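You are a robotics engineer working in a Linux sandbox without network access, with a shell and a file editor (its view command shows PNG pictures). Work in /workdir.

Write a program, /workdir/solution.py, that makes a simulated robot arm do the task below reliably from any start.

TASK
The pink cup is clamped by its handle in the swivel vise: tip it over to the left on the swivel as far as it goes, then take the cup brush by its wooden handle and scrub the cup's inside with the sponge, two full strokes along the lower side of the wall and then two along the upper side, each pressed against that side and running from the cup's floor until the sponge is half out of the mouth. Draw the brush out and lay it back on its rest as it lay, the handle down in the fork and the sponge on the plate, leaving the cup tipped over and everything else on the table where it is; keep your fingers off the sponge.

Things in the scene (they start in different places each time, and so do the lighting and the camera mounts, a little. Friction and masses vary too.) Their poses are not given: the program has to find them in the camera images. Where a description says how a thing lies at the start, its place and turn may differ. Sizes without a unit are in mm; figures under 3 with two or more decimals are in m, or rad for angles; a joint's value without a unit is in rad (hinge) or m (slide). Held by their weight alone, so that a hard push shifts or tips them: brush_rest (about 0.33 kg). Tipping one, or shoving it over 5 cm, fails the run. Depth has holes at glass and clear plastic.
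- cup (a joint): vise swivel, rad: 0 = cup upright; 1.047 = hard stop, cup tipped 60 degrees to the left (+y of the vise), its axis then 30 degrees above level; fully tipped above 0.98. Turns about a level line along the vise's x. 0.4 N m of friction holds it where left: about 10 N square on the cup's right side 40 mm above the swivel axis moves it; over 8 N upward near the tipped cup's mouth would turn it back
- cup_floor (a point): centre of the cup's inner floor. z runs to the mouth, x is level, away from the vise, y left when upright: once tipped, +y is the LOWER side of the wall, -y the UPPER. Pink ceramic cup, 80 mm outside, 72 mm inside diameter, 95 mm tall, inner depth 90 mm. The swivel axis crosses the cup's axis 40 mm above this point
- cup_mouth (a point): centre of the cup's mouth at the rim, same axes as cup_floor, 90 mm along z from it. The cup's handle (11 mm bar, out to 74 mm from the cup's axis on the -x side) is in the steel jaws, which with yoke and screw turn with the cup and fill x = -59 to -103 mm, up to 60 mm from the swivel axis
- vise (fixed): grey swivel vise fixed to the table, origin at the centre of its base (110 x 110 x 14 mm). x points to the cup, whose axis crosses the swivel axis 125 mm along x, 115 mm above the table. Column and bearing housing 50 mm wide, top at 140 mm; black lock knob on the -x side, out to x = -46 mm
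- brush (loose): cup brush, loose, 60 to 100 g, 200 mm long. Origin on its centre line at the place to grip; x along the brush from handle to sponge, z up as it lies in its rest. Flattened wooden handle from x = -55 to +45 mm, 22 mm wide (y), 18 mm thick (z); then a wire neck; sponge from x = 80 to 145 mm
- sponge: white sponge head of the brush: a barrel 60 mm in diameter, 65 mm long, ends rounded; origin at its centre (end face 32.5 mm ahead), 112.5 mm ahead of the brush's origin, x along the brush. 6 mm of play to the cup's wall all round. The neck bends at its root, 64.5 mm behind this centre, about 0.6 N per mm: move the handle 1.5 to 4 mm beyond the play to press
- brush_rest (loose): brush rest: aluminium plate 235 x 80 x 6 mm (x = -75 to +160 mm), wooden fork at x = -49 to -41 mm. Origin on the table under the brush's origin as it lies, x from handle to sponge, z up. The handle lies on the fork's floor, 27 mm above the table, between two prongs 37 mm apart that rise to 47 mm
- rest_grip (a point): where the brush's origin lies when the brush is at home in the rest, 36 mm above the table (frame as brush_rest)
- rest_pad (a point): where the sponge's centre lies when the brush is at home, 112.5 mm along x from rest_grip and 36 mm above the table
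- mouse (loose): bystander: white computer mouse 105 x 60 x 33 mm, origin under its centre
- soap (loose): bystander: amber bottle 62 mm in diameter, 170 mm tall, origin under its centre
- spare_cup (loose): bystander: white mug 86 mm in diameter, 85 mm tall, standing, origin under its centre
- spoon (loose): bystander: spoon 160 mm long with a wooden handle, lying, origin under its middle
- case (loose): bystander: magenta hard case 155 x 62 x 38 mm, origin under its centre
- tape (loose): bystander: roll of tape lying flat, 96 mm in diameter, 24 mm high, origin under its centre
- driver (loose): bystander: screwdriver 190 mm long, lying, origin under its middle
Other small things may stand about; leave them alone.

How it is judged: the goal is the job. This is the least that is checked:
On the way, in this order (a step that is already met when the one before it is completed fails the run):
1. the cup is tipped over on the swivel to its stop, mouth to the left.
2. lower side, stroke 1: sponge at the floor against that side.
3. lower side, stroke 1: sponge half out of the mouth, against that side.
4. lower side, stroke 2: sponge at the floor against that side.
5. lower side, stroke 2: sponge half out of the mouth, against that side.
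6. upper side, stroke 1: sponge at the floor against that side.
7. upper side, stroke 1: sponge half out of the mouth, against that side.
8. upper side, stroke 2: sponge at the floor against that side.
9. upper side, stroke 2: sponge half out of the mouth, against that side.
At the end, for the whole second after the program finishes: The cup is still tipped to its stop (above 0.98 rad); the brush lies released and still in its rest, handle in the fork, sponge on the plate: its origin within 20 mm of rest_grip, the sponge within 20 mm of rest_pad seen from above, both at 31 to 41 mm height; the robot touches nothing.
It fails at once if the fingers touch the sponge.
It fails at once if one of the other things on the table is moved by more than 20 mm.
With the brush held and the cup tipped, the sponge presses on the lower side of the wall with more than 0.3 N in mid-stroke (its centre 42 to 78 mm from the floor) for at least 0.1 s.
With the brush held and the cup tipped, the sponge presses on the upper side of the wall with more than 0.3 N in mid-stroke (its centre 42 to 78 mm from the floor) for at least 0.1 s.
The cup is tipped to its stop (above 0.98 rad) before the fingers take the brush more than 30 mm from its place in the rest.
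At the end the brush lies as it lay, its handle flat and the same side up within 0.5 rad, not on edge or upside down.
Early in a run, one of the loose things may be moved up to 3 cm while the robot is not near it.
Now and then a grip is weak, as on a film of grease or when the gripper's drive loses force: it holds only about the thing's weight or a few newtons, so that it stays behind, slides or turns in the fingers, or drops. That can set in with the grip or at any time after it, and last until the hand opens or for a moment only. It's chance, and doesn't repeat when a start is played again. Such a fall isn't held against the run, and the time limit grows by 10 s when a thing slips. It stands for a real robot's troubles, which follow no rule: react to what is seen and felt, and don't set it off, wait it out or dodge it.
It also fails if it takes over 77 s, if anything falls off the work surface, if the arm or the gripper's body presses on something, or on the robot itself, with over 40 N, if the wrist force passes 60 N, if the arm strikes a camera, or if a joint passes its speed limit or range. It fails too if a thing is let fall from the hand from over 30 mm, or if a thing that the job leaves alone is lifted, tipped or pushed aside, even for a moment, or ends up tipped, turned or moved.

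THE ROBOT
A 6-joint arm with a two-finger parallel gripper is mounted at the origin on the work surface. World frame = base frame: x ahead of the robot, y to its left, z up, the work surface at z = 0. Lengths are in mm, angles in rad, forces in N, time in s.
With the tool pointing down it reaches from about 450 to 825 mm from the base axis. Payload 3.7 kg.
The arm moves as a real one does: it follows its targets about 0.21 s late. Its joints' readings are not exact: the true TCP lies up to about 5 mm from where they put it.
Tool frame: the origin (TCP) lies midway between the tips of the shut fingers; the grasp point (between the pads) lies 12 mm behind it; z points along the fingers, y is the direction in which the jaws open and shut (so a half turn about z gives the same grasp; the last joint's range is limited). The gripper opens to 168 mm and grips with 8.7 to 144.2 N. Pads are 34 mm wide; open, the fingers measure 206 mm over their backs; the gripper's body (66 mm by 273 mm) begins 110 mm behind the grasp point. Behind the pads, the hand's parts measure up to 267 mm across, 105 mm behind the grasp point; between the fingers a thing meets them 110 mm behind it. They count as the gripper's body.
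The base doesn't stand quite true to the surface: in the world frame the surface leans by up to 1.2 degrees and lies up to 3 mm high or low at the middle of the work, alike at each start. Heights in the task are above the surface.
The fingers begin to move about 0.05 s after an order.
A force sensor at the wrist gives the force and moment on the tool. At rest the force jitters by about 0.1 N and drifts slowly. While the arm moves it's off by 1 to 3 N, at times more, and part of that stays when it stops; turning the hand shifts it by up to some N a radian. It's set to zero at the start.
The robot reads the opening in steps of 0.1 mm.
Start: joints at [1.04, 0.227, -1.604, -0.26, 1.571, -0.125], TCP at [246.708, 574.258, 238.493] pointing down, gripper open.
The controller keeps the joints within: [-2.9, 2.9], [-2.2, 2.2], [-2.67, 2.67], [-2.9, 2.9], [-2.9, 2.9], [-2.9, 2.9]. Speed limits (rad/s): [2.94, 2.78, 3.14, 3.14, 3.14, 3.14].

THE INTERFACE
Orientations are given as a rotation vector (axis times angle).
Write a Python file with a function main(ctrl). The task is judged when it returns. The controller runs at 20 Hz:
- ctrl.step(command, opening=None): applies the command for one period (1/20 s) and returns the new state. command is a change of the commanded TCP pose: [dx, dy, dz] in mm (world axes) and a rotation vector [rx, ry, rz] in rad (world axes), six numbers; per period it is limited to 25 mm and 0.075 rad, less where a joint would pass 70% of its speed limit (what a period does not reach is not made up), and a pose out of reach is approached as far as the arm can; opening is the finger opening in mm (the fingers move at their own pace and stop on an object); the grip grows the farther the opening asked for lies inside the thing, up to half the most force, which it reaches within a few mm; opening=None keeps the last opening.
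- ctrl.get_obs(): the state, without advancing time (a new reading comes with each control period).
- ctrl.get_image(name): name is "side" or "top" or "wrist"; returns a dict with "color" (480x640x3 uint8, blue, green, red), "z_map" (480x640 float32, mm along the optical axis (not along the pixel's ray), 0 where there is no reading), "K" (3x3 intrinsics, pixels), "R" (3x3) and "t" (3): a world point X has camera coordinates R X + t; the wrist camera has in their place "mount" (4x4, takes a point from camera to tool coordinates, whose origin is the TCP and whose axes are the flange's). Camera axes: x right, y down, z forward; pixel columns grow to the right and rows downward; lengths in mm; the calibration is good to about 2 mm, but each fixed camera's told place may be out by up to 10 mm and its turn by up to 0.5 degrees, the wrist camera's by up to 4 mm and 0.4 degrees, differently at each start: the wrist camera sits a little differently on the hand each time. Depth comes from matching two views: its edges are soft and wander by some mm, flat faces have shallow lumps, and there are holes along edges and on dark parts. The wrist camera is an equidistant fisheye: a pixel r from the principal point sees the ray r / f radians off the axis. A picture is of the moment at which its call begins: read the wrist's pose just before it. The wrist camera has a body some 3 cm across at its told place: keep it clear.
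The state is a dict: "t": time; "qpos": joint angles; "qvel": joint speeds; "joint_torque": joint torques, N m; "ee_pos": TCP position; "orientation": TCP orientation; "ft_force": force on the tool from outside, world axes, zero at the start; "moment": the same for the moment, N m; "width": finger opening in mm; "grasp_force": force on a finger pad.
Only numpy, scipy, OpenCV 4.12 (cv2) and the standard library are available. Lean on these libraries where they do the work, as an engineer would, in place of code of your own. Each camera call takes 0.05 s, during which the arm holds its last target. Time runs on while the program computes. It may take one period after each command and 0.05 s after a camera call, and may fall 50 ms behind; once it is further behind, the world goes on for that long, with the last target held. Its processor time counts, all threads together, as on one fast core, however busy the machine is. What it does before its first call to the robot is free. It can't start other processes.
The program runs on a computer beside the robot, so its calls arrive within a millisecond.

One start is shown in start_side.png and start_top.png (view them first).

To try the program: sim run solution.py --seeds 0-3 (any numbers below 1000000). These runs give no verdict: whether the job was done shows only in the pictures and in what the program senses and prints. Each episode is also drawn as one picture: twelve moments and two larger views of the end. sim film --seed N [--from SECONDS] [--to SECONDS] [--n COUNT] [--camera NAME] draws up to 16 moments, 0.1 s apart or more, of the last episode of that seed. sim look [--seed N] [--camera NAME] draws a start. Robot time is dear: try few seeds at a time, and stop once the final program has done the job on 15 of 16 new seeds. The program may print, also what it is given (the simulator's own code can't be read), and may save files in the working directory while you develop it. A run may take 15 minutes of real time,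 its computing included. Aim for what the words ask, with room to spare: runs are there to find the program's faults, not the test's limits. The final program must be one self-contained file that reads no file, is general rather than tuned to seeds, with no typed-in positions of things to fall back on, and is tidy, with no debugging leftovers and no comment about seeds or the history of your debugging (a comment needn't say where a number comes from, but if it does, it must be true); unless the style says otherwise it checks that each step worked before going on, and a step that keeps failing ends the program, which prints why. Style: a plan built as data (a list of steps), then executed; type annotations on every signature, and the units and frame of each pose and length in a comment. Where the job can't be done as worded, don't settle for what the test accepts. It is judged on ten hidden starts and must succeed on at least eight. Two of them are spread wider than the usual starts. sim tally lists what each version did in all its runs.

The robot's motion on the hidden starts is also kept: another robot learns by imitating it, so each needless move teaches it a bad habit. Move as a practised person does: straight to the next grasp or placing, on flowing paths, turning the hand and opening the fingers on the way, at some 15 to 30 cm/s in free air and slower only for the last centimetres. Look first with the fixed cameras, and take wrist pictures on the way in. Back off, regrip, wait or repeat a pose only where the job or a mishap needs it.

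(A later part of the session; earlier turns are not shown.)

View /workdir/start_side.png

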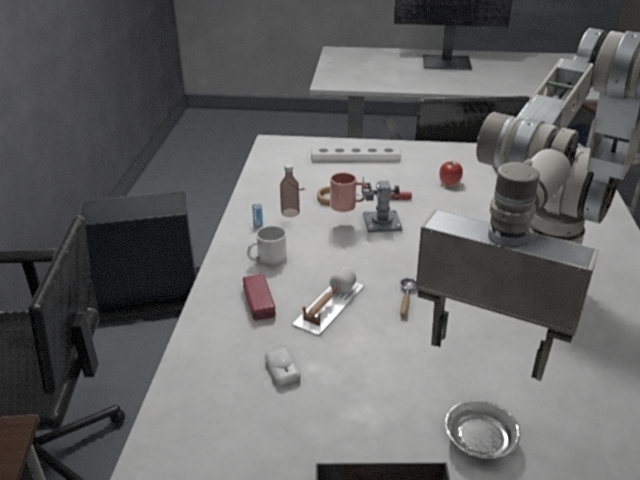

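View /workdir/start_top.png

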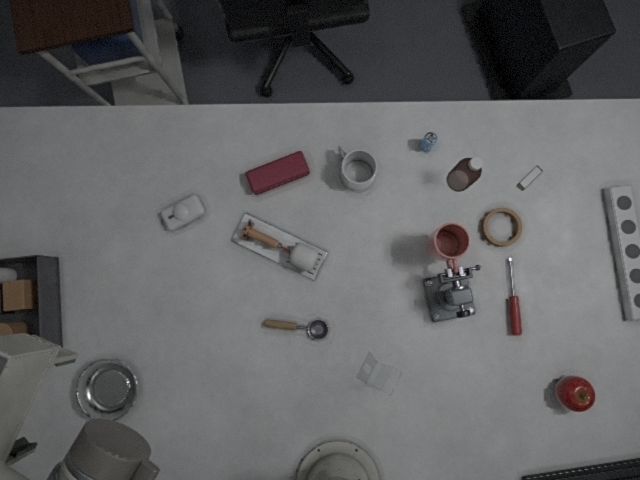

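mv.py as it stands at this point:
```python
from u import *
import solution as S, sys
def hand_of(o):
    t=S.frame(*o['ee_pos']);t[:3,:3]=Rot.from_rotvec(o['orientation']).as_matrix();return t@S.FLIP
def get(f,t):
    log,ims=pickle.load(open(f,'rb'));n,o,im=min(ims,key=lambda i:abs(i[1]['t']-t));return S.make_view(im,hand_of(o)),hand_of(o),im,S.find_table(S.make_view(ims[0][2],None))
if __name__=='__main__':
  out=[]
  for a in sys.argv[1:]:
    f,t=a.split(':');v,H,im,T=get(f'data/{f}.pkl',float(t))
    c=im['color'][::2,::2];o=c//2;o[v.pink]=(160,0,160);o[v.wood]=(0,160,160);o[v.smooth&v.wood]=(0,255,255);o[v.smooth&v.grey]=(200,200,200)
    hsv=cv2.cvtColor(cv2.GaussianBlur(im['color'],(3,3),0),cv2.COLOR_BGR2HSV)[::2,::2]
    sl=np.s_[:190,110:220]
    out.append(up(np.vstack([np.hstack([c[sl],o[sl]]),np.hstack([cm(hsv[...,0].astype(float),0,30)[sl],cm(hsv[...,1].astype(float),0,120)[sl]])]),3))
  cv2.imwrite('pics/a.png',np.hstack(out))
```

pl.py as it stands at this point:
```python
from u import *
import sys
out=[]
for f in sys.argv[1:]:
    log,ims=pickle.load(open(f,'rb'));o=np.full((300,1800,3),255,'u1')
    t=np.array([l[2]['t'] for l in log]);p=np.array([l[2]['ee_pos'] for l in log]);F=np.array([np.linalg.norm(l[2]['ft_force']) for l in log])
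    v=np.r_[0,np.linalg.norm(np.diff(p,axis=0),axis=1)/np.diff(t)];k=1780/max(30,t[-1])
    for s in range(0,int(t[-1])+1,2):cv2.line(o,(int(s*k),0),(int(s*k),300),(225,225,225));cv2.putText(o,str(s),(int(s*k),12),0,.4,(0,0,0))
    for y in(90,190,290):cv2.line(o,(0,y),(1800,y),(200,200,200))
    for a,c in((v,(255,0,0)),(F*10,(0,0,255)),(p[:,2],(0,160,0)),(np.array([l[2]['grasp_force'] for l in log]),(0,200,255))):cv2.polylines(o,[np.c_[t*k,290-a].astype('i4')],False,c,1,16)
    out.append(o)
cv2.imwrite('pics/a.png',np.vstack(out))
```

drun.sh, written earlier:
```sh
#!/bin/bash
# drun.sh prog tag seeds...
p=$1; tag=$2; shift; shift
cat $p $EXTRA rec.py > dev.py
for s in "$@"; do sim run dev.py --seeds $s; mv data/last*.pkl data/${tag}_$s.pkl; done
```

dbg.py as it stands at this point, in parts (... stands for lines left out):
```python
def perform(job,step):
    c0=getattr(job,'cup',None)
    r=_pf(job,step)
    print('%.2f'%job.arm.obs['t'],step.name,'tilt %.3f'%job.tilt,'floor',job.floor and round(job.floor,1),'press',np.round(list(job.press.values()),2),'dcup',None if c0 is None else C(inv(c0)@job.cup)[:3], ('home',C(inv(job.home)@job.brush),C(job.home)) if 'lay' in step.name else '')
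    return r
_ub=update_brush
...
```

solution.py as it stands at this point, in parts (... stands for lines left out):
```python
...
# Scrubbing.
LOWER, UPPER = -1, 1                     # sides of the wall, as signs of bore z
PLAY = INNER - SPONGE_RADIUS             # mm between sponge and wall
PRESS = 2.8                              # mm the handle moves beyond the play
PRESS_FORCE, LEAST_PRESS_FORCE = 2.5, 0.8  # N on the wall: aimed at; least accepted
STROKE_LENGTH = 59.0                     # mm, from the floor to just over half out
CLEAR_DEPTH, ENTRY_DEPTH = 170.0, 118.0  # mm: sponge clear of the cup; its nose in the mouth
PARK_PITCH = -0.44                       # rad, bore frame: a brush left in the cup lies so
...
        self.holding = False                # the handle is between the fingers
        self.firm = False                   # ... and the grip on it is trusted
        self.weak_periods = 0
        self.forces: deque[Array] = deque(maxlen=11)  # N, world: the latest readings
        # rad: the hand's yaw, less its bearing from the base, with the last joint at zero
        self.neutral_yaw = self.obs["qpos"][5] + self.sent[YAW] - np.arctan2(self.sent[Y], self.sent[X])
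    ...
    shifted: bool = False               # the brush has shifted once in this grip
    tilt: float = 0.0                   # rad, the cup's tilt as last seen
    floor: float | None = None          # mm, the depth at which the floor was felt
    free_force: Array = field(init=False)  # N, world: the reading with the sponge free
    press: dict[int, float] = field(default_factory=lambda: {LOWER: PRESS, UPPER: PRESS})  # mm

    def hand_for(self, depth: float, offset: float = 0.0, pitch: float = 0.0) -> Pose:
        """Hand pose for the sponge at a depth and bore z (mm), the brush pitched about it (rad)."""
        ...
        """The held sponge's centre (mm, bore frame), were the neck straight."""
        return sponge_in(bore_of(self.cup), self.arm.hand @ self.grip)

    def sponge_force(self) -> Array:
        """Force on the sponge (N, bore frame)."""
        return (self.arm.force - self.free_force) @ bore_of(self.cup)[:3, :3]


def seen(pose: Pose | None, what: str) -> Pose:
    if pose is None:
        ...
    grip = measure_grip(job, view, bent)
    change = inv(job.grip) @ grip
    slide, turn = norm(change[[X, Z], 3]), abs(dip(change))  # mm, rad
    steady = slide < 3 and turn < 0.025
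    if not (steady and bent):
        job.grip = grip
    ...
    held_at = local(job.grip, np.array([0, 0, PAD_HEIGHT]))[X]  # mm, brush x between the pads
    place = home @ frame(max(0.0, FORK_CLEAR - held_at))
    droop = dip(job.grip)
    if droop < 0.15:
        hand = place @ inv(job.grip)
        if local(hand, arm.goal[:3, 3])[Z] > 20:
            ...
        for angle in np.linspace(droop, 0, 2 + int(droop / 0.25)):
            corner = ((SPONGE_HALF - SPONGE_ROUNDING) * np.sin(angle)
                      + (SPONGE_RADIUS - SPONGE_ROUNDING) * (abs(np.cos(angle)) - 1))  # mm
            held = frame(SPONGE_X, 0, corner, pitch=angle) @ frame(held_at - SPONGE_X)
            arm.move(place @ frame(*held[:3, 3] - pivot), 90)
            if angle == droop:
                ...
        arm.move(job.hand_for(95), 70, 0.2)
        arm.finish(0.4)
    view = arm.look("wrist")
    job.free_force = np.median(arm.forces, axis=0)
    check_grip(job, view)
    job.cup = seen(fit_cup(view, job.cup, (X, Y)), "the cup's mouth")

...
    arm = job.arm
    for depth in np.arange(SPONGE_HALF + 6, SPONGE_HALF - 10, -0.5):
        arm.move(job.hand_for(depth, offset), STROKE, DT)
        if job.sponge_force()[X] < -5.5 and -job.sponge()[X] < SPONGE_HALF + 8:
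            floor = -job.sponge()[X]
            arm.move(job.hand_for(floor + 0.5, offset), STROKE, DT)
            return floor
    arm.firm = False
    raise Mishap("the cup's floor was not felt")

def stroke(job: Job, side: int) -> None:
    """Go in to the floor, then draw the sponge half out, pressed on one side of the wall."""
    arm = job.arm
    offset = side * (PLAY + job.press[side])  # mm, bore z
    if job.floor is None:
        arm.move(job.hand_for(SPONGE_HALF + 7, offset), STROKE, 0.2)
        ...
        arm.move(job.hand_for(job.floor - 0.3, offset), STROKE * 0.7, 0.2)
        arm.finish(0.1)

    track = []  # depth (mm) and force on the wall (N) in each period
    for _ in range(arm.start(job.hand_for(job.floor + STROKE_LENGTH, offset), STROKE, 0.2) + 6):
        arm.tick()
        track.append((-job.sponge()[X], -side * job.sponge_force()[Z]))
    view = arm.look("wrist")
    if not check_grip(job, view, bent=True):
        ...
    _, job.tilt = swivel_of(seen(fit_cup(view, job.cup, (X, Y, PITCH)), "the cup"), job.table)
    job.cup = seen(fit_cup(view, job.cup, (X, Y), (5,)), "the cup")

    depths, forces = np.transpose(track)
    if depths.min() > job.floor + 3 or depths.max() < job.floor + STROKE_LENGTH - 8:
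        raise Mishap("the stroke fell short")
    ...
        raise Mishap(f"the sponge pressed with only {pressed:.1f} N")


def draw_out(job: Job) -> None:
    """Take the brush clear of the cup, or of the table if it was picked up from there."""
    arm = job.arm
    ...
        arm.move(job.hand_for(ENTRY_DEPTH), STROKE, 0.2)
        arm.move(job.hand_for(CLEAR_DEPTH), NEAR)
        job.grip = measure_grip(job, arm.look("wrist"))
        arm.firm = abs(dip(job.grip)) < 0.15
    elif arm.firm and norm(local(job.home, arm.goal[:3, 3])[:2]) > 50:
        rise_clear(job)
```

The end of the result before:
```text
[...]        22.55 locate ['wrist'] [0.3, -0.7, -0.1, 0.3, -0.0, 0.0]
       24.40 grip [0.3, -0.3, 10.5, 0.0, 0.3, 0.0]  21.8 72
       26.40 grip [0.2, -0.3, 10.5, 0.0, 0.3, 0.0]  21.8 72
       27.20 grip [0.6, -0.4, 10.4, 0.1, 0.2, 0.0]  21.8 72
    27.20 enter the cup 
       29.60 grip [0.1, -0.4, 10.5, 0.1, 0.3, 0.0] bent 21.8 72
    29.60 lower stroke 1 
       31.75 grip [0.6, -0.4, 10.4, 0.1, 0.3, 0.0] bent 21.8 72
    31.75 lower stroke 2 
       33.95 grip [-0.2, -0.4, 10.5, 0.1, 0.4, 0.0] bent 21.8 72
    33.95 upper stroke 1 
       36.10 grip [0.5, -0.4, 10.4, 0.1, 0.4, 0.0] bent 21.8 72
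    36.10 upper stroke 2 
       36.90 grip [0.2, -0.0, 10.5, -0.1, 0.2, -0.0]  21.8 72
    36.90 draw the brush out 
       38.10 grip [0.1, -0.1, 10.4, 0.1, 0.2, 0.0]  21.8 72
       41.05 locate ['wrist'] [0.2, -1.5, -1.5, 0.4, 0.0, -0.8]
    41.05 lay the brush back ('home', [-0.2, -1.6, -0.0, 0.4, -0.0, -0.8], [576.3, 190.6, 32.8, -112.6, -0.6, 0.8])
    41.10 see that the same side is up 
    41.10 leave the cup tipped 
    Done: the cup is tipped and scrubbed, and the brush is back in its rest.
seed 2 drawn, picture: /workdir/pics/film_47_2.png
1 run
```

```bash
cd /workdir; cat > t10.py <<'E'
from mv import *
import glob
for f in sorted(glob.glob('data/[bc]_*.pkl')):
    log,ims=pickle.load(open(f,'rb'));t=np.array([l[2]['t'] for l in log]);F=np.array([l[2]['ft_force']@hand_of(l[2])[:3,:3] for l in log])
    w=[o['t'] for n,o,im in ims if 15<o['width']<25]
    i=np.searchsorted(t,w[2]+.01);b=np.median(F[i-11:i],0)
    r=[]
    for tt in w[3:-2]:
        i=np.searchsorted(t,tt+.01);r.append((round(float(np.median(F[i-15:i-7,2])-b[2]),1),round(float(np.median(F[i-7:i,2])-b[2]),1)))
    print(f,r,'peak in cup',np.linalg.norm(F[(t>w[2])&(t<w[-2])],axis=1).max().round())
E
python3 t10.py
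cat > lane.py <<'E'

push_lane=lambda v,s: LANE
PLAN=PLAN[:4]
E
for L in 24.0 -24.0; do (cat dbg.py; echo "LANE=$L"; cat lane.py) > extra.py; EXTRA=extra.py ./drun.sh solution.py l 4 | grep -E "peaks|see that|s, "| cut -c1-140; done
```

```text
data/b_20.pkl [(1.4, 0.9), (2.1, 1.6), (-3.9, -3.3), (-3.4, -2.6)] peak in cup 12.0
data/b_21.pkl [(1.7, 0.9), (2.1, 1.1), (-3.6, -3.3), (-3.8, -3.3)] peak in cup 8.0
data/b_22.pkl [(1.3, 1.0), (2.2, 1.2), (-3.5, -2.8), (-3.6, -2.7)] peak in cup 10.0
data/b_23.pkl [(-1.7, -1.8), (-0.6, -0.9), (-0.5, -0.6), (-0.7, -0.9), (1.5, 1.1), (-4.3, -2.9), (-4.5, -3.4)] peak in cup 39.0
data/b_24.pkl [(1.0, 0.5), (0.7, 0.6), (-4.7, -4.4), (-4.6, -4.1)] peak in cup 11.0
data/b_25.pkl [(1.5, 1.2), (1.5, 1.0), (-3.8, -3.0), (-3.8, -3.1)] peak in cup 11.0
data/b_26.pkl [(2.3, 1.7), (1.5, 1.4), (-3.2, -3.1), (-3.6, -3.0)] peak in cup 11.0
data/b_27.pkl [(2.1, 1.7), (2.0, 1.8), (-3.5, -3.1), (-3.3, -2.5)] peak in cup 13.0
data/c_30.pkl [(0.1, -0.5), (-0.2, 0.0), (1.7, 1.3), (2.0, 1.5), (-3.3, -2.9), (-3.1, -2.8)] peak in cup 10.0
data/c_31.pkl [(1.8, 1.7), (2.1, 1.7), (-3.0, -3.4), (-3.5, -2.8)] peak in cup 10.0
data/c_32.pkl [(1.8, 1.5), (1.6, 1.9), (-3.3, -2.6), (-3.2, -2.8)] peak in cup 10.0
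data/c_33.pkl [(1.7, 2.4), (2.2, 2.1), (-3.0, -2.1), (-3.3, -2.0)] peak in cup 8.0
data/c_34.pkl [(1.5, 1.4), (1.9, 1.6), (-3.9, -3.3), (-3.6, -3.2)] peak in cup 11.0
data/c_35.pkl [(2.0, 1.8), (2.3, 1.9), (-2.9, -2.5), (-3.3, -3.0)] peak in cup 13.0
seed 4: ran (8.2 s, 0.05 s of it while the program computed)
  peaks (forces smoothed over 0.04 s; joint_speed as a share of its limit): {'wrist_N': 20.74, 'joint_speed': 0.2}
    6.85 see that the cup is tipped tilt 1.041 floor None press [2.8 2.8] dcup [0.0, 0.0, -0.0] 
  peaks (forces smoothed over 0.04 s; joint_speed as a share of its limit): {'wrist_N': 20.29, 'joint_speed': 0.2}
    6.70 see that the cup is tipped tilt 1.038 floor None press [2.8 2.8] dcup [-0.0, 0.0, -0.0]
```

```bash
cd /workdir; cat > t11.py <<'E'
from mv import *
import glob
for f in sorted(glob.glob(sys.argv[1])):
    log,ims=pickle.load(open(f,'rb'));T=S.find_table(S.make_view(ims[0][2],None))
    w=[(o,im) for n,o,im in ims if 15<o['width']<25]
    H=hand_of(w[2][0]);v=S.make_view(w[2][1],H);G=S.inv(H)@S.fit_brush(v,H@S.frame(z=10),T);r=[]
    for o,im in w[2:-2]:
        H=hand_of(o);v=S.make_view(im,H);B=H@G
        sp=S.fit_brush(v,B,T,(0,1,2),handle=False)
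        cup=S.fit_cup(v,B@S.frame(112.5+(91 if r else 112))@S.inv(S.frame(z=-40,pitch=np.pi/2)),(0,1))
        bo=S.bore_of(cup);a=S.sponge_in(bo,B);b=S.sponge_in(bo,sp)
        r.append('[y %4.1f straight %4.1f seen %4.1f]'%(b[1],a[2],b[2]))
    print(f[5:],' '.join(r))
E
python3 t11.py 'data/[bc]_*.pkl'
```

```text
b_20.pkl [y  1.0 straight -0.8 seen -0.8] [y  0.5 straight -8.0 seen -5.5] [y  0.7 straight -8.4 seen -5.6] [y  0.8 straight 10.1 seen  6.5] [y  0.7 straight  9.8 seen  6.6]
b_21.pkl [y  0.9 straight  0.7 seen  0.6] [y  0.2 straight -8.3 seen -5.9] [y  0.4 straight -8.8 seen -6.1] [y  0.5 straight  9.7 seen  6.2] [y  0.7 straight  9.5 seen  6.1]
b_22.pkl [y -0.5 straight  0.4 seen  0.4] [y  0.4 straight -8.1 seen -5.7] [y  0.8 straight -8.7 seen -6.0] [y  0.9 straight  9.8 seen  6.2] [y  1.0 straight  9.9 seen  6.3]
Traceback (most recent call last):
  File "/workdir/t11.py", line 11, in <module>
    bo=S.bore_of(cup);a=S.sponge_in(bo,B);b=S.sponge_in(bo,sp)
                                            ~~~~~~~~~~~^^^^^^^
  File "/workdir/solution.py", line 125, in sponge_in
    return local(parent, (brush @ frame(SPONGE_X))[:3, 3])
                          ~~~~~~^~~~~~~~~~~~~~~~~
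ValueError: matmul: Input operand 0 does not have enough dimensions (has 0, gufunc core with signature (n?,k),(k,m?)->(n?,m?) requires 1)
```

```bash
cd /workdir; python3 t11.py 'data/b_2[4-7].pkl'; python3 t11.py 'data/c_3[1-5].pkl'
```

```text
b_24.pkl [y  1.9 straight  1.6 seen  1.5] [y  0.2 straight -8.3 seen -5.8] [y  0.3 straight -8.4 seen -5.8] [y  0.8 straight  9.9 seen  6.3] [y  0.8 straight  9.6 seen  6.2]
b_25.pkl [y -0.0 straight -0.5 seen -0.5] [y  0.6 straight -8.0 seen -5.6] [y  0.4 straight -8.2 seen -5.6] [y  1.1 straight 10.0 seen  6.5] [y  0.9 straight 10.0 seen  6.5]
b_26.pkl [y  0.6 straight -2.0 seen -2.0] [y  0.3 straight -8.2 seen -5.7] [y  0.6 straight -8.3 seen -5.7] [y  0.7 straight  9.8 seen  6.2] [y  0.8 straight  9.9 seen  6.2]
b_27.pkl [y  0.3 straight -7.3 seen -7.3] [y  0.6 straight -7.9 seen -5.6] [y  0.7 straight -8.3 seen -5.8] [y  1.0 straight 10.1 seen  6.2] [y  1.0 straight  9.9 seen  6.3]
c_31.pkl [y  1.6 straight  2.1 seen  2.1] [y  0.4 straight -8.0 seen -5.7] [y  0.7 straight -8.3 seen -5.7] [y  0.6 straight  9.9 seen  6.2] [y  0.9 straight  9.7 seen  6.1]
c_32.pkl [y  1.1 straight  0.5 seen  0.5] [y  0.2 straight -8.3 seen -5.8] [y  0.5 straight -8.5 seen -5.9] [y  0.5 straight  9.7 seen  6.1] [y  0.5 straight  9.5 seen  6.1]
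c_33.pkl [y  2.5 straight  2.9 seen  2.8] [y  0.2 straight -8.2 seen -5.4] [y  0.3 straight -8.4 seen -5.5] [y  0.6 straight  9.6 seen  6.4] [y  0.6 straight  9.7 seen  6.6]
c_34.pkl [y -0.8 straight -0.5 seen -0.5] [y  0.4 straight -8.0 seen -5.6] [y  0.5 straight -8.5 seen -5.8] [y  0.9 straight  9.9 seen  6.4] [y  0.8 straight  9.5 seen  6.2]
c_35.pkl [y  0.8 straight -0.3 seen -0.3] [y  0.9 straight -7.7 seen -5.7] [y  0.8 straight -7.9 seen -5.7] [y  0.9 straight 10.2 seen  6.3] [y  0.8 straight 10.3 seen  6.3]
```

```bash
cd /workdir; python3 - <<'E'
s=open('solution.py').read()
def rep(a,b):
    global s
    assert s.count(a)==1,a
    s=s.replace(a,b)
rep('''PRESS = 2.8                              # mm the handle moves beyond the play
PRESS_FORCE, LEAST_PRESS_FORCE = 2.5, 0.8  # N on the wall: aimed at; least accepted
''','''PRESS, LEAST_PRESS = 2.9, 1.2            # mm of handle beyond the play: aimed at; accepted
FLOOR_FORCE = 5.0                        # N: a sudden rise of this much is the floor
''')
rep('''    free_force: Array = field(init=False)  # N, world: the reading with the sponge free
    press: dict[int, float] = field(default_factory=lambda: {LOWER: PRESS, UPPER: PRESS})  # mm
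''','''    trim: float = 0.0                   # mm, bore z: makes up for the arm's tracking error
''')
rep('''
    def sponge_force(self) -> Array:
        """Force on the sponge (N, bore frame)."""
        return (self.arm.force - self.free_force) @ bore_of(self.cup)[:3, :3]
''','')
rep("deque(maxlen=11)","deque(maxlen=15)")
rep('''    job.free_force = np.median(arm.forces, axis=0)
''','')
rep('''        if job.sponge_force()[X] < -5.5 and -job.sponge()[X] < SPONGE_HALF + 8:
            floor = -job.sponge()[X]
''','''        floor = -job.sponge()[X]
        rise = (np.median(arm.forces, axis=0) - arm.force) @ bore_of(job.cup)[:3, X]  # N
        if rise > FLOOR_FORCE and floor < SPONGE_HALF + 10:
''')
rep("side * (PLAY + job.press[side])","side * (PLAY + PRESS) + job.trim")
rep('''    track = []  # depth (mm) and force on the wall (N) in each period
''','''    depths = []  # mm
''')
rep("track.append((-job.sponge()[X], -side * job.sponge_force()[Z]))","depths.append(-job.sponge()[X])")
a=s.index("    depths, forces = np.transpose");b=s.index("def draw_out")
s=s[:a]+'''    reached = job.sponge()[Z]  # mm, bore z; what lies beyond the play bends the neck
    job.trim = np.clip(0.6 * (offset - reached), -2.0, 2.0)
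    if side * reached - PLAY < LEAST_PRESS:
        raise Mishap(f"the handle went only {side * reached - PLAY:.1f} mm beyond the play")
    if min(depths) > job.floor + 3 or max(depths) < job.floor + STROKE_LENGTH - 6:
        raise Mishap("the stroke fell short")


'''+s[b:]
rep("turn < 0.025","turn < 0.018")
rep("arm.firm = abs(dip(job.grip)) < 0.15","arm.firm &= abs(dip(job.grip)) < DROOP")
rep("    if droop < 0.15:","    if droop < DROOP:")
rep('''RIVET_X =''','''DROOP = 0.15                             # rad: a brush turned more in the fingers hangs loose
RIVET_X =''')
rep("            held = frame(SPONGE_X, 0, corner, pitch=angle)","            roll_back = 12 * angle  # mm the sponge rolls towards the fork on the way down\n            held = frame(SPONGE_X + roll_back, 0, corner, pitch=angle)")
open('solution.py','w').write(s)
s=open('dbg.py').read().replace("'press',np.round(list(job.press.values()),2)","'trim',round(job.trim,2)")
open('dbg.py','w').write(s)
E
EXTRA=dbg.py ./drun.sh solution.py d 40 41 42 > d.log; grep -E "^seed.*ran|peaks|[0-9] s, [a-z]|Done|Stop|LANE|Error|stroke . t" d.log | cut -c1-120;python3 t11.py 'data/d_*.pkl'; python3 pl.py data/d_4?.pkl; sed -n '/^# -* motion/,$p' solution.py
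```

View /workdir/pics/a.png

```text
seed 40: ran (28.1 s)
  peaks (forces smoothed over 0.04 s; joint_speed as a share of its limit): {'wrist_N': 17.67, 'joint_speed': 0.21}
    15.45 lower stroke 1 tilt 1.044 floor 34.1 trim -0.29 dcup [0.1, 0.2, 0.0] 
    17.60 lower stroke 2 tilt 1.038 floor 34.1 trim -0.29 dcup [0.1, -0.0, 0.0] 
    19.80 upper stroke 1 tilt 1.038 floor 34.1 trim -0.6 dcup [-0.1, -0.1, -0.0] 
    21.95 upper stroke 2 tilt 1.040 floor 34.1 trim -0.59 dcup [-0.1, 0.3, 0.0] 
    Done: the cup is tipped and scrubbed, and the brush is back in its rest.
seed 41: ran (27.1 s)
  peaks (forces smoothed over 0.04 s; joint_speed as a share of its limit): {'wrist_N': 15.71, 'joint_speed': 0.3}
    14.85 lower stroke 1 tilt 1.048 floor 31.6 trim -0.33 dcup [0.2, 0.2, 0.0] 
    17.00 lower stroke 2 tilt 1.045 floor 31.6 trim -0.47 dcup [-0.0, -0.1, 0.0] 
    19.20 upper stroke 1 tilt 1.049 floor 31.6 trim -0.67 dcup [-0.0, -0.0, 0.0] 
    21.35 upper stroke 2 tilt 1.053 floor 31.6 trim -0.72 dcup [-0.1, 0.0, 0.0] 
    Done: the cup is tipped and scrubbed, and the brush is back in its rest.
seed 42: ran (30.45 s)
  peaks (forces smoothed over 0.04 s; joint_speed as a share of its limit): {'wrist_N': 15.88, 'joint_speed': 0.37}
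    17.35 lower stroke 1 tilt 1.056 floor 31.7 trim -0.61 dcup [0.0, -0.1, 0.0] 
    19.50 lower stroke 2 tilt 1.055 floor 31.7 trim -0.62 dcup [-0.0, -0.0, -0.0] 
    21.70 upper stroke 1 tilt 1.046 floor 31.7 trim -0.76 dcup [0.1, 0.1, -0.0] 
    23.85 upper stroke 2 tilt 1.049 floor 31.7 trim -0.86 dcup [-0.1, -0.2, 0.0] 
    Done: the cup is tipped and scrubbed, and the brush is back in its rest.
d_40.pkl [y  0.1 straight -0.2 seen -0.2] [y  0.3 straight -8.4 seen -5.6] [y  0.4 straight -8.7 seen -5.8] [y  0.9 straight  9.7 seen  6.3] [y  0.4 straight  9.3 seen  6.5]
d_41.pkl [y  0.9 straight  0.5 seen  0.5] [y  0.6 straight -8.3 seen -5.8] [y  0.9 straight -8.4 seen -5.9] [y  0.8 straight  9.5 seen  6.2] [y  1.0 straight  9.4 seen  6.2]
d_42.pkl [y  0.6 straight  0.5 seen  0.5] [y  0.7 straight -7.9 seen -5.7] [y  0.4 straight -8.5 seen -5.8] [y  0.8 straight  9.6 seen  6.2] [y  0.9 straight  9.6 seen  6.2]
# -------------------------------------------------------------------------------- motion

class Arm:
    """Straight moves whose speed ramps overlap, so that one flows into the next."""

    def __init__(self, ctrl: Any) -> None:
        self.ctrl = ctrl
        self.obs: dict[str, Any] = ctrl.get_obs()
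        self.sent = coordinates(self.hand)  # mm, rad, world: the hand's target so far
        self.queue = np.zeros((0, 6))       # changes of that target, one per coming period
        self.opening: float | None = None   # mm
        self.holding = False                # the handle is between the fingers
        self.firm = False                   # ... and the grip on it is trusted
        self.weak_periods = 0
        self.forces: deque[Array] = deque(maxlen=15)  # N, world: the latest readings
        # rad: the hand's yaw, less its bearing from the base, with the last joint at zero
        self.neutral_yaw = self.obs["qpos"][5] + self.sent[YAW] - np.arctan2(self.sent[Y], self.sent[X])

    @property
    def hand(self) -> Pose:
        """The hand's pose as the joints read it."""
        tool = frame(*self.obs["ee_pos"])
        tool[:3, :3] = Rotation.from_rotvec(self.obs["orientation"]).as_matrix()
        return tool @ FLIP

    @property
    def goal(self) -> Pose:
        """Where the hand will be when the queued moves are done."""
        return frame(*self.sent + self.queue.sum(axis=0))

    @property
    def force(self) -> Array:
        """Force on the hand (N, world)."""
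        return np.asarray(self.obs["ft_force"])

    def look(self, camera: str) -> View:
        self.obs = self.ctrl.get_obs()
        return make_view(self.ctrl.get_image(camera), self.hand)

    def send(self, change: Array) -> None:
        """Change the target (mm, rad, as in coordinates) for one period."""
        turn = frame(*self.sent + change)[:3, :3] @ frame(*self.sent)[:3, :3].T
        self.sent = self.sent + change
        self.obs = self.ctrl.step(np.r_[change[:3], Rotation.from_matrix(turn).as_rotvec()], self.opening)

    def tick(self) -> None:
        """Run one period of the queued moves, watching for a collision or a failing grip."""
        change, self.queue = self.queue[:1].sum(axis=0), self.queue[1:]
        self.send(change)
        self.forces.append(self.force)
        if norm(self.force) > FORCE_LIMIT:
            raise Mishap("the hand ran into something")
        if self.holding and self.obs["width"] < LEAST_WIDTH:
            self.holding = self.firm = False
            raise Mishap("the brush slipped out of the fingers")
        self.weak_periods = self.weak_periods + 1 if self.obs["grasp_force"] < FIRM_FORCE else 0
        if self.firm and self.weak_periods * DT > 0.2:
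            self.firm = False
            raise Mishap("the gripper has lost its force")

    def start(self, hand: Pose, speed: float, ramp: float) -> int:
        """Queue a move (mm/s; ramp in s) and return the periods until it starts to slow."""
        target = coordinates(hand)
        neutral = self.neutral_yaw + np.arctan2(target[Y], target[X])
        twist = (target[YAW] - neutral + np.pi) % (2 * np.pi) - np.pi
        target[YAW] = neutral + np.clip(twist, -WRIST_RANGE, WRIST_RANGE)
        change = target - self.sent - self.queue.sum(axis=0)
        periods = max(1, int(np.ceil(max(norm(change[:3]) / speed, norm(change[3:]) / TURN_RATE) / DT)))
        shares = np.convolve(np.ones(periods), np.ones(round(ramp / DT)))
        self.queue = np.pad(self.queue, ((0, max(0, len(shares) - len(self.queue))), (0, 0)))
        self.queue[:len(shares)] += np.outer(shares / shares.sum(), change)
        return periods

    def move(self, hand: Pose, speed: float, ramp: float = 0.3) -> None:
        """Move towards a pose; returns as the move starts to slow, for the next to take over."""
        for _ in range(self.start(hand, speed, ramp)):
            self.tick()

    def finish(self, wait: float) -> None:
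        """Play out the queued moves, then give the arm time (s) to catch up."""
        for _ in range(len(self.queue) + round(wait / DT)):
            self.tick()

    def stop(self) -> None:
        """Drop the queued moves, give way to any hard contact and come to rest."""
        self.queue = np.zeros((0, 6))
        for period in range(30):
            pressed = norm(self.force) > 12
            self.send(np.r_[pressed * 2.5 * self.force / max(norm(self.force), 1), 0, 0, 0])
            if period >= 5 and not pressed and norm(self.obs["qvel"]) < 0.03:
                break
        if norm(self.force) < 5 and norm(self.sent[:3] - self.hand[:3, 3]) > 10:
            self.sent[:3] = self.hand[:3, 3]  # the controller fell short of a target out of reach


# ------------------------------------------------------------------------------- the job

@dataclass
class Job:
    """What is known of the scene."""
    arm: Arm
    table: Pose = field(init=False)
    cup: Pose = field(init=False)
    brush: Pose = field(init=False)     # as last seen
    grip: Pose = field(init=False)      # hand frame: the brush, while it is held
    home: Pose | None = None            # the brush as it lay in its rest
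    shifted: bool = False               # the brush has shifted once in this grip
    tilt: float = 0.0                   # rad, the cup's tilt as last seen
    floor: float | None = None          # mm, the depth at which the floor was felt
    trim: float = 0.0                   # mm, bore z: makes up for the arm's tracking error

    def hand_for(self, depth: float, offset: float = 0.0, pitch: float = 0.0) -> Pose:
        """Hand pose for the sponge at a depth and bore z (mm), the brush pitched about it (rad)."""
        return bore_of(self.cup) @ frame(-depth, 0, offset, pitch=pitch) @ frame(-SPONGE_X) @ inv(self.grip)

    def sponge(self) -> Array:
        """The held sponge's centre (mm, bore frame), were the neck straight."""
        return sponge_in(bore_of(self.cup), self.arm.hand @ self.grip)


def seen(pose: Pose | None, what: str) -> Pose:
    if pose is None:
        raise Mishap(f"cannot see {what}")
    return pose


def survey(job: Job) -> None:
    """Find table, cup and brush with the top camera."""
    view = job.arm.look("top")
    job.table = find_table(view)
    job.cup = seen(find_cup(view, job.table), "the cup in its vise")
    job.brush = seen(find_brush(view, job.table, job.cup), "the brush")


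def push_lane(view: View, swivel: Pose) -> float:
    """Swivel y (mm) at which the fingers can go down beside the cup, clear of tall things."""
    p = local(swivel, view.points[view.smooth & ~view.pink])
    p = p[(p[:, Z] > 25) & (p[:, Z] < 70) & (p[:, X] > OUTER + 10) & (p[:, Y] > -55)]

    def clearance(lane: float) -> float:
        gaps = np.abs(p[:, :2] - [OUTER + 8 + FINGER_HALF[X], lane]) - FINGER_HALF
        return float(norm(np.maximum(gaps, 0), axis=1).min(initial=10.0))

    return max((0.0, 12.0, -12.0, 24.0, -24.0), key=clearance)


def tip_cup(job: Job) -> None:
    """Push the cup's right side round the swivel with the shut fingertips until the stop is felt."""
    arm = job.arm
    swivel, _ = swivel_of(job.cup, job.table)
    over = swivel @ frame(x=15, z=110)
    if local(swivel, arm.hand[:3, 3])[Z] < 90:
        arm.move(frame(z=70) @ arm.goal, NEAR)
    arm.opening = SHUT
    arm.move(over, TRAVEL, 0.5)
    view = arm.look("wrist")
    job.cup = seen(fit_cup(view, job.cup, (X, Y, Z, PITCH)), "the cup")
    job.cup = seen(face_vise(view, job.cup, job.table, 0.4), "the vise")
    swivel, tilt = swivel_of(job.cup, job.table)
    lane = push_lane(view, swivel)

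    def pusher(angle: float, gap: float = 0.0, rise: float = 0.0) -> Pose:
        """Hand pose with the fingertips' edge at the wall of the cup tilted by angle (rad).

        gap and rise (mm) shift it along cup x and z.  The contact creeps towards the mouth
        as the cup turns, so that friction helps the push and cannot lock it.
        """
        x, _, z, _ = frame(pitch=-angle) @ [OUTER + gap, 0, 32 + 8 * angle + rise, 1]
        return swivel @ frame(x + FINGER_HALF[X], lane, z)

    arm.move(pusher(tilt, 12, 45), NEAR)
    arm.move(pusher(tilt, 8), NEAR * 0.75)
    for angle in np.linspace(tilt, STOP_TILT - 0.13, 6):
        arm.move(pusher(angle), 60, 0.2)
    turning_force = max(norm(arm.force), 8.0)  # N
    for angle in np.arange(STOP_TILT - 0.115, STOP_TILT + 0.35, 0.015):
        arm.move(pusher(angle), 60, DT)
        if norm(arm.force) > turning_force + 4:
            break
    arm.move(pusher(angle - 0.07), NEAR, DT)  # the arm lags: take the pressure off at once
    job.cup = swivel @ frame(pitch=-STOP_TILT)
    arm.move(arm.goal @ frame(x=3, z=35), NEAR, 0.15)


def confirm_tipped(job: Job) -> None:
    """Measure the cup's tilt while the hand leaves it."""
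    arm = job.arm
    swivel, _ = swivel_of(job.cup, job.table)
    arm.opening = OPEN
    arm.move(swivel @ frame(x=-90, z=110), TRAVEL * 0.75, 0.4)
    tipped = seen(fit_cup(arm.look("wrist"), job.cup, (X, Y, Z, PITCH)), "the tipped cup")
    _, job.tilt = swivel_of(tipped, job.table)
    if job.tilt <= TIPPED:
        job.cup = tipped
        raise Mishap(f"the cup stopped at {job.tilt:.2f} rad")


def locate_brush(job: Job, cameras: Sequence[str]) -> Pose | None:
    """Look for the brush with each camera in turn, and note where it is."""
    for camera in cameras:
        view = job.arm.look(camera)
        brush = find_brush(view, job.table, job.cup)
        if brush is None:
            brush = fit_brush(view, job.brush, job.table)
        if brush is not None:
            job.brush = brush
            return brush
    return None


def update_brush(job: Job) -> None:
    """The brush may have been moved since the survey."""
    locate_brush(job, ["top"])


def measure_grip(job: Job, view: View, bent: bool = False) -> Pose:
    """The held brush in the hand frame; bent allows for a neck bent by the cup's wall."""
    hand = job.arm.hand
    brush = hand @ job.grip
    if not bent:
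        brush = fit_brush(view, brush, job.table)
    elif (sponge := fit_brush(view, brush, job.table, (X, Y, Z), handle=False)) is not None:
        slid = brush @ frame(local(brush, sponge[:3, 3])[X])
        brush = fit_brush(view, slid, job.table, (Z, PITCH), sponge=False)
    else:
        brush = None
    if brush is None:
        brush = find_brush(view, job.table, job.cup)
    if brush is None:
        job.arm.firm = False
        raise Mishap("cannot see the brush in the hand")
    job.brush = brush
    grip = inv(hand) @ brush
    return frame(*grip[:3, 3], pitch=dip(grip)) @ frame(yaw=np.arcsin(grip[Y, X]))


def check_grip(job: Job, view: View, bent: bool = False) -> bool:
    """Whether the brush sits in the hand as before.  One small shift is taken in stride."""
    grip = measure_grip(job, view, bent)
    change = inv(job.grip) @ grip
    slide, turn = norm(change[[X, Z], 3]), abs(dip(change))  # mm, rad
    steady = slide < 3 and turn < 0.018
    if not (steady and bent):
        job.grip = grip
    if not steady and (job.shifted or slide > 10 or turn > 0.12):
        job.arm.firm = False
        raise Mishap(f"the grip is weak: the brush slid {slide:.0f} mm and turned {turn:.2f} rad")
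    job.shifted |= not steady
    return steady


def release(job: Job) -> None:
    arm = job.arm
    job.brush = arm.hand @ job.grip
    arm.holding = arm.firm = False
    arm.opening = OPEN
    arm.finish(0.25)


def park_in_cup(job: Job) -> None:
    """Leave the brush in the cup, the sponge at the floor and the neck down on the rim."""
    arm = job.arm
    depth = SPONGE_HALF + 7
    pitch = dip(inv(bore_of(job.cup)) @ arm.hand @ job.grip)
    arm.move(job.hand_for(depth, pitch=min(pitch, 0.0)), STROKE)
    for angle in np.linspace(min(pitch, 0.0), PARK_PITCH, 4)[1:]:
        arm.move(job.hand_for(depth, pitch=angle), 60)
    arm.finish(0.2)
    release(job)


def set_on_rest(job: Job) -> None:
    """Carry the brush to its rest and let go of it there, however it sits in the fingers."""
    arm, home = job.arm, job.home
    if norm(local(home, arm.goal[:3, 3])[:2]) > 50:
        height = 125 if arm.firm else 220  # mm above home; a loose brush may hang straight down
        if not arm.firm:
            away = -50 * bore_of(job.cup)[:2, X]
            arm.move(frame(*away, max(0, height - local(home, arm.hand[:3, 3])[Z])) @ arm.goal, NEAR, 0.5)
        arm.move(home @ frame(z=height), TRAVEL if arm.firm else NEAR, 0.5)
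        if not arm.firm:
            arm.finish(0.2)
    job.grip = measure_grip(job, arm.look("wrist"))
    arm.firm = False  # from here on a failing grip is no reason to stop

    held_at = local(job.grip, np.array([0, 0, PAD_HEIGHT]))[X]  # mm, brush x between the pads
    place = home @ frame(max(0.0, FORK_CLEAR - held_at))
    droop = dip(job.grip)
    if droop < DROOP:
        hand = place @ inv(job.grip)
        if local(hand, arm.goal[:3, 3])[Z] > 20:
            arm.move(frame(z=20) @ hand, NEAR)
        arm.move(hand, 55)
    else:
        # Stand the sponge on the plate, ease the grip, and swing the handle down about it.
        pivot = (job.grip @ frame(held_at))[:3, 3]  # mm, hand frame
        for angle in np.linspace(droop, 0, 2 + int(droop / 0.25)):
            corner = ((SPONGE_HALF - SPONGE_ROUNDING) * np.sin(angle)
                      + (SPONGE_RADIUS - SPONGE_ROUNDING) * (abs(np.cos(angle)) - 1))  # mm
            roll_back = 12 * angle  # mm the sponge rolls towards the fork on the way down
            held = frame(SPONGE_X + roll_back, 0, corner, pitch=angle) @ frame(held_at - SPONGE_X)
            arm.move(place @ frame(*held[:3, 3] - pivot), 90)
            if angle == droop:
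                arm.finish(0.1)
                if arm.obs["grasp_force"] > FIRM_FORCE:
                    arm.opening = arm.obs["width"] - 0.5
        job.grip = frame(*pivot) @ frame(-held_at)
    arm.finish(0.2)
    release(job)


def reach_brush(job: Job) -> None:
    """Bring the open fingers over the handle and find the brush from there."""
    arm = job.arm
    arm.opening = OPEN
    if job.home is not None:  # it has been handled, and may lie anywhere
        if local(job.table, arm.hand[:3, 3])[Z] < 150:
            arm.move(frame(z=70) @ arm.goal, NEAR)
            arm.finish(0.1)
        if locate_brush(job, ["wrist", "top"]) is None:
            arm.move(job.home @ frame(z=250), TRAVEL, 0.5)
            arm.finish(0.2)
            seen(locate_brush(job, ["wrist", "top"]), "the brush")
    if norm(local(job.brush, arm.goal[:3, 3])[:2]) > 30:
        arm.move(grasp_pose(job) @ frame(x=-10, z=115), TRAVEL, 0.4)
    arm.move(grasp_pose(job) @ frame(z=60), NEAR)
    if locate_brush(job, ["wrist"]) is None:
        arm.finish(0.2)
        seen(locate_brush(job, ["wrist"]), "the brush")


def grasp_pose(job: Job) -> Pose:
    """Hand pose for taking the brush where it was last seen, fingertips clear of the table."""
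    x, y, z, yaw, pitch, _ = coordinates(inv(job.table) @ job.brush)
    return job.table @ frame(x, y, max(z, PAD_HEIGHT + 7), yaw, np.clip(pitch, -0.5, 0.6)) @ frame(z=-PAD_HEIGHT)


def take_brush(job: Job) -> None:
    """Get a firm hold of the handle, first putting down a brush that is badly held."""
    arm = job.arm
    if arm.holding:
        if arm.firm:
            return
        job.grip = measure_grip(job, arm.look("wrist"))
        (park_in_cup if in_cup(job.cup, job.brush) else set_on_rest)(job)
    arm.firm, job.shifted, job.floor = False, False, None
    reach_brush(job)
    if job.home is None:
        x, y, z, yaw, _, _ = coordinates(inv(job.table) @ job.brush)
        job.home = job.table @ frame(x, y, z, yaw)

    hand = grasp_pose(job)
    arm.move(hand @ frame(z=32), NEAR)
    arm.move(hand, 80)
    arm.finish(0.1)
    arm.opening = SHUT
    arm.finish(0.35)
    if arm.obs["width"] < LEAST_WIDTH:
        arm.opening = OPEN
        raise Mishap("the fingers closed on nothing")
    arm.holding = True
    x, _, z, _, pitch, _ = coordinates(inv(arm.hand) @ job.brush)
    job.grip = expected = frame(x, 0, z, pitch=pitch)
    if arm.obs["grasp_force"] < FIRM_FORCE:
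        release(job)
        raise Mishap("the grip is weak")

    if in_cup(job.cup, job.brush):
        depth = -job.sponge()[X] + 3
        for angle in np.linspace(dip(inv(bore_of(job.cup)) @ job.brush), 0, 4)[1:]:
            arm.move(job.hand_for(depth, pitch=angle), STROKE)
        arm.move(job.hand_for(100), STROKE)
        arm.finish(0.1)
    else:
        arm.move(frame(z=50) @ arm.goal, NEAR * 0.8)
    job.grip = measure_grip(job, arm.look("wrist"))
    change = inv(expected) @ job.grip
    if norm(change[[X, Z], 3]) > 8 or abs(dip(change)) > 0.08:
        raise Mishap("the brush slipped as it was lifted")
    arm.firm = True


def rise_clear(job: Job) -> None:
    """Lift a brush taken from the table above the things around it, backing it from the cup."""
    arm = job.arm
    swivel, _ = swivel_of(job.cup, job.table)
    overlap = 115 - norm(sponge_in(swivel, arm.goal @ job.grip)[:2])  # mm
    if local(job.table, arm.goal[:3, 3])[Z] < 125:
        if overlap > 0:
            arm.move(arm.goal @ frame(-overlap), NEAR)
        arm.move(frame(z=140 - local(job.table, arm.goal[:3, 3])[Z]) @ arm.goal, TRAVEL * 0.75, 0.4)


def enter_cup(job: Job) -> None:
    """Bring the sponge into the mouth along the cup's axis, and centre it by sight."""
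    arm = job.arm
    if not in_cup(job.cup, arm.goal @ job.grip):
        rise_clear(job)
        arm.move(job.hand_for(CLEAR_DEPTH), TRAVEL, 0.5)
        arm.move(job.hand_for(ENTRY_DEPTH + 18), NEAR * 0.8)
        check_grip(job, arm.look("wrist"))
        arm.move(job.hand_for(ENTRY_DEPTH), STROKE)
        arm.move(job.hand_for(85), 70)
    else:
        arm.move(job.hand_for(95), 70, 0.2)
        arm.finish(0.4)
    view = arm.look("wrist")
    check_grip(job, view)
    job.cup = seen(fit_cup(view, job.cup, (X, Y)), "the cup's mouth")


def feel_floor(job: Job, offset: float) -> float:
    """Creep in at a bore z (mm) until the floor is felt; returns the depth there (mm)."""
    arm = job.arm
    for depth in np.arange(SPONGE_HALF + 6, SPONGE_HALF - 10, -0.5):
        arm.move(job.hand_for(depth, offset), STROKE, DT)
        floor = -job.sponge()[X]
        rise = (np.median(arm.forces, axis=0) - arm.force) @ bore_of(job.cup)[:3, X]  # N
        if rise > FLOOR_FORCE and floor < SPONGE_HALF + 10:
            arm.move(job.hand_for(floor + 0.5, offset), STROKE, DT)
            return floor
    arm.firm = False
    raise Mishap("the cup's floor was not felt")


def stroke(job: Job, side: int) -> None:
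    """Go in to the floor, then draw the sponge half out, pressed on one side of the wall."""
    arm = job.arm
    offset = side * (PLAY + PRESS) + job.trim  # mm, bore z
    if job.floor is None:
        arm.move(job.hand_for(SPONGE_HALF + 7, offset), STROKE, 0.2)
        job.floor = feel_floor(job, offset)
    else:
        arm.move(job.hand_for(job.floor + 15, offset), STROKE, 0.2)
        arm.move(job.hand_for(job.floor - 0.3, offset), STROKE * 0.7, 0.2)
        arm.finish(0.1)

    depths = []  # mm
    for _ in range(arm.start(job.hand_for(job.floor + STROKE_LENGTH, offset), STROKE, 0.2) + 6):
        arm.tick()
        depths.append(-job.sponge()[X])
    view = arm.look("wrist")
    if not check_grip(job, view, bent=True):
        job.floor = None
        raise Mishap("the brush shifted in the fingers")
    _, job.tilt = swivel_of(seen(fit_cup(view, job.cup, (X, Y, PITCH)), "the cup"), job.table)
    job.cup = seen(fit_cup(view, job.cup, (X, Y), (5,)), "the cup")

    reached = job.sponge()[Z]  # mm, bore z; what lies beyond the play bends the neck
    job.trim = np.clip(0.6 * (offset - reached), -2.0, 2.0)
    if side * reached - PLAY < LEAST_PRESS:
        raise Mishap(f"the handle went only {side * reached - PLAY:.1f} mm beyond the play")
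    if min(depths) > job.floor + 3 or max(depths) < job.floor + STROKE_LENGTH - 6:
        raise Mishap("the stroke fell short")


def draw_out(job: Job) -> None:
    """Take the brush clear of the cup, or of the table if it was picked up from there."""
    arm = job.arm
    if in_cup(job.cup, arm.goal @ job.grip):
        arm.move(job.hand_for(ENTRY_DEPTH), STROKE, 0.2)
        arm.move(job.hand_for(CLEAR_DEPTH), NEAR)
        job.grip = measure_grip(job, arm.look("wrist"))
        arm.firm &= abs(dip(job.grip)) < DROOP
    elif arm.firm and norm(local(job.home, arm.goal[:3, 3])[:2]) > 50:
        rise_clear(job)


def retrieve(job: Job) -> None:
    """Take the brush anew, unless it is in the hand and can go straight to its rest."""
    if not job.arm.holding or in_cup(job.cup, job.arm.hand @ job.grip):
        take_brush(job)
        draw_out(job)


def lay_back(job: Job) -> None:
    """Lay the brush in its rest, lift the hand away and see that it lies as it lay."""
    arm = job.arm
    set_on_rest(job)
    arm.move(frame(z=80) @ arm.goal, NEAR)
    arm.finish(0.1)
    brush = seen(locate_brush(job, ["wrist"]), "the brush")
    offsets = np.array([local(job.home, brush[:3, 3]), sponge_in(job.home, brush) - [SPONGE_X, 0, 0]])
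    if norm(offsets[:, :2], axis=1).max() > 12 or np.abs(offsets[:, Z]).max() > 3.5:
        raise Mishap("the brush does not lie right in its rest")


def confirm_side_up(job: Job) -> None:
    """A fall can roll the brush over; this cannot be put right, but it must be reported."""
    if not shows_rivet(job.arm.look("wrist"), job.brush):
        raise Mishap("the rivet on top of the handle does not show: the brush has rolled over")


def keep_tipped(job: Job) -> None:
    """Tip the cup again if the scrubbing has turned it back."""
    if job.tilt <= TIPPED:
        tip_cup(job)
        confirm_tipped(job)


# ------------------------------------------------------------------------------ the plan

Action = Callable[[Job], None]


@dataclass(frozen=True)
class Step:
    name: str
    action: Action
    repair: tuple[Action, ...] = ()  # what must be done again before a new try


PLAN = [
    Step("look over the table", survey),
    Step("tip the cup", tip_cup),
    Step("look for the brush again", update_brush),
    Step("see that the cup is tipped", confirm_tipped, (tip_cup,)),
    Step("take the brush", take_brush),
    Step("enter the cup", enter_cup, (take_brush,)),
    Step("lower stroke 1", partial(stroke, side=LOWER), (take_brush, enter_cup)),
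    Step("lower stroke 2", partial(stroke, side=LOWER), (take_brush, enter_cup)),
    Step("upper stroke 1", partial(stroke, side=UPPER), (take_brush, enter_cup)),
    Step("upper stroke 2", partial(stroke, side=UPPER), (take_brush, enter_cup)),
    Step("draw the brush out", draw_out, (retrieve,)),
    Step("lay the brush back", lay_back, (retrieve,)),
    Step("see that the same side is up", confirm_side_up),
    Step("leave the cup tipped", keep_tipped),
]


def perform(job: Job, step: Step) -> bool:
    """Carry out a step, repairing after each mishap; False if it keeps failing."""
    for attempt in range(TRIES):
        try:
            for action in (*(step.repair if attempt else ()), step.action):
                action(job)
            return True
        except Mishap as mishap:
            print(f"{job.arm.obs['t']:.1f} s, {step.name}: {mishap}")
            job.arm.stop()
    return False


def main(ctrl: Any) -> None:
    job = Job(Arm(ctrl))
    for step in PLAN:
        if not perform(job, step):
            print(f"Stopped: '{step.name}' failed {TRIES} times, for the reasons above.")
            return
    print("Done: the cup is tipped and scrubbed, and the brush is back in its rest.")
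```

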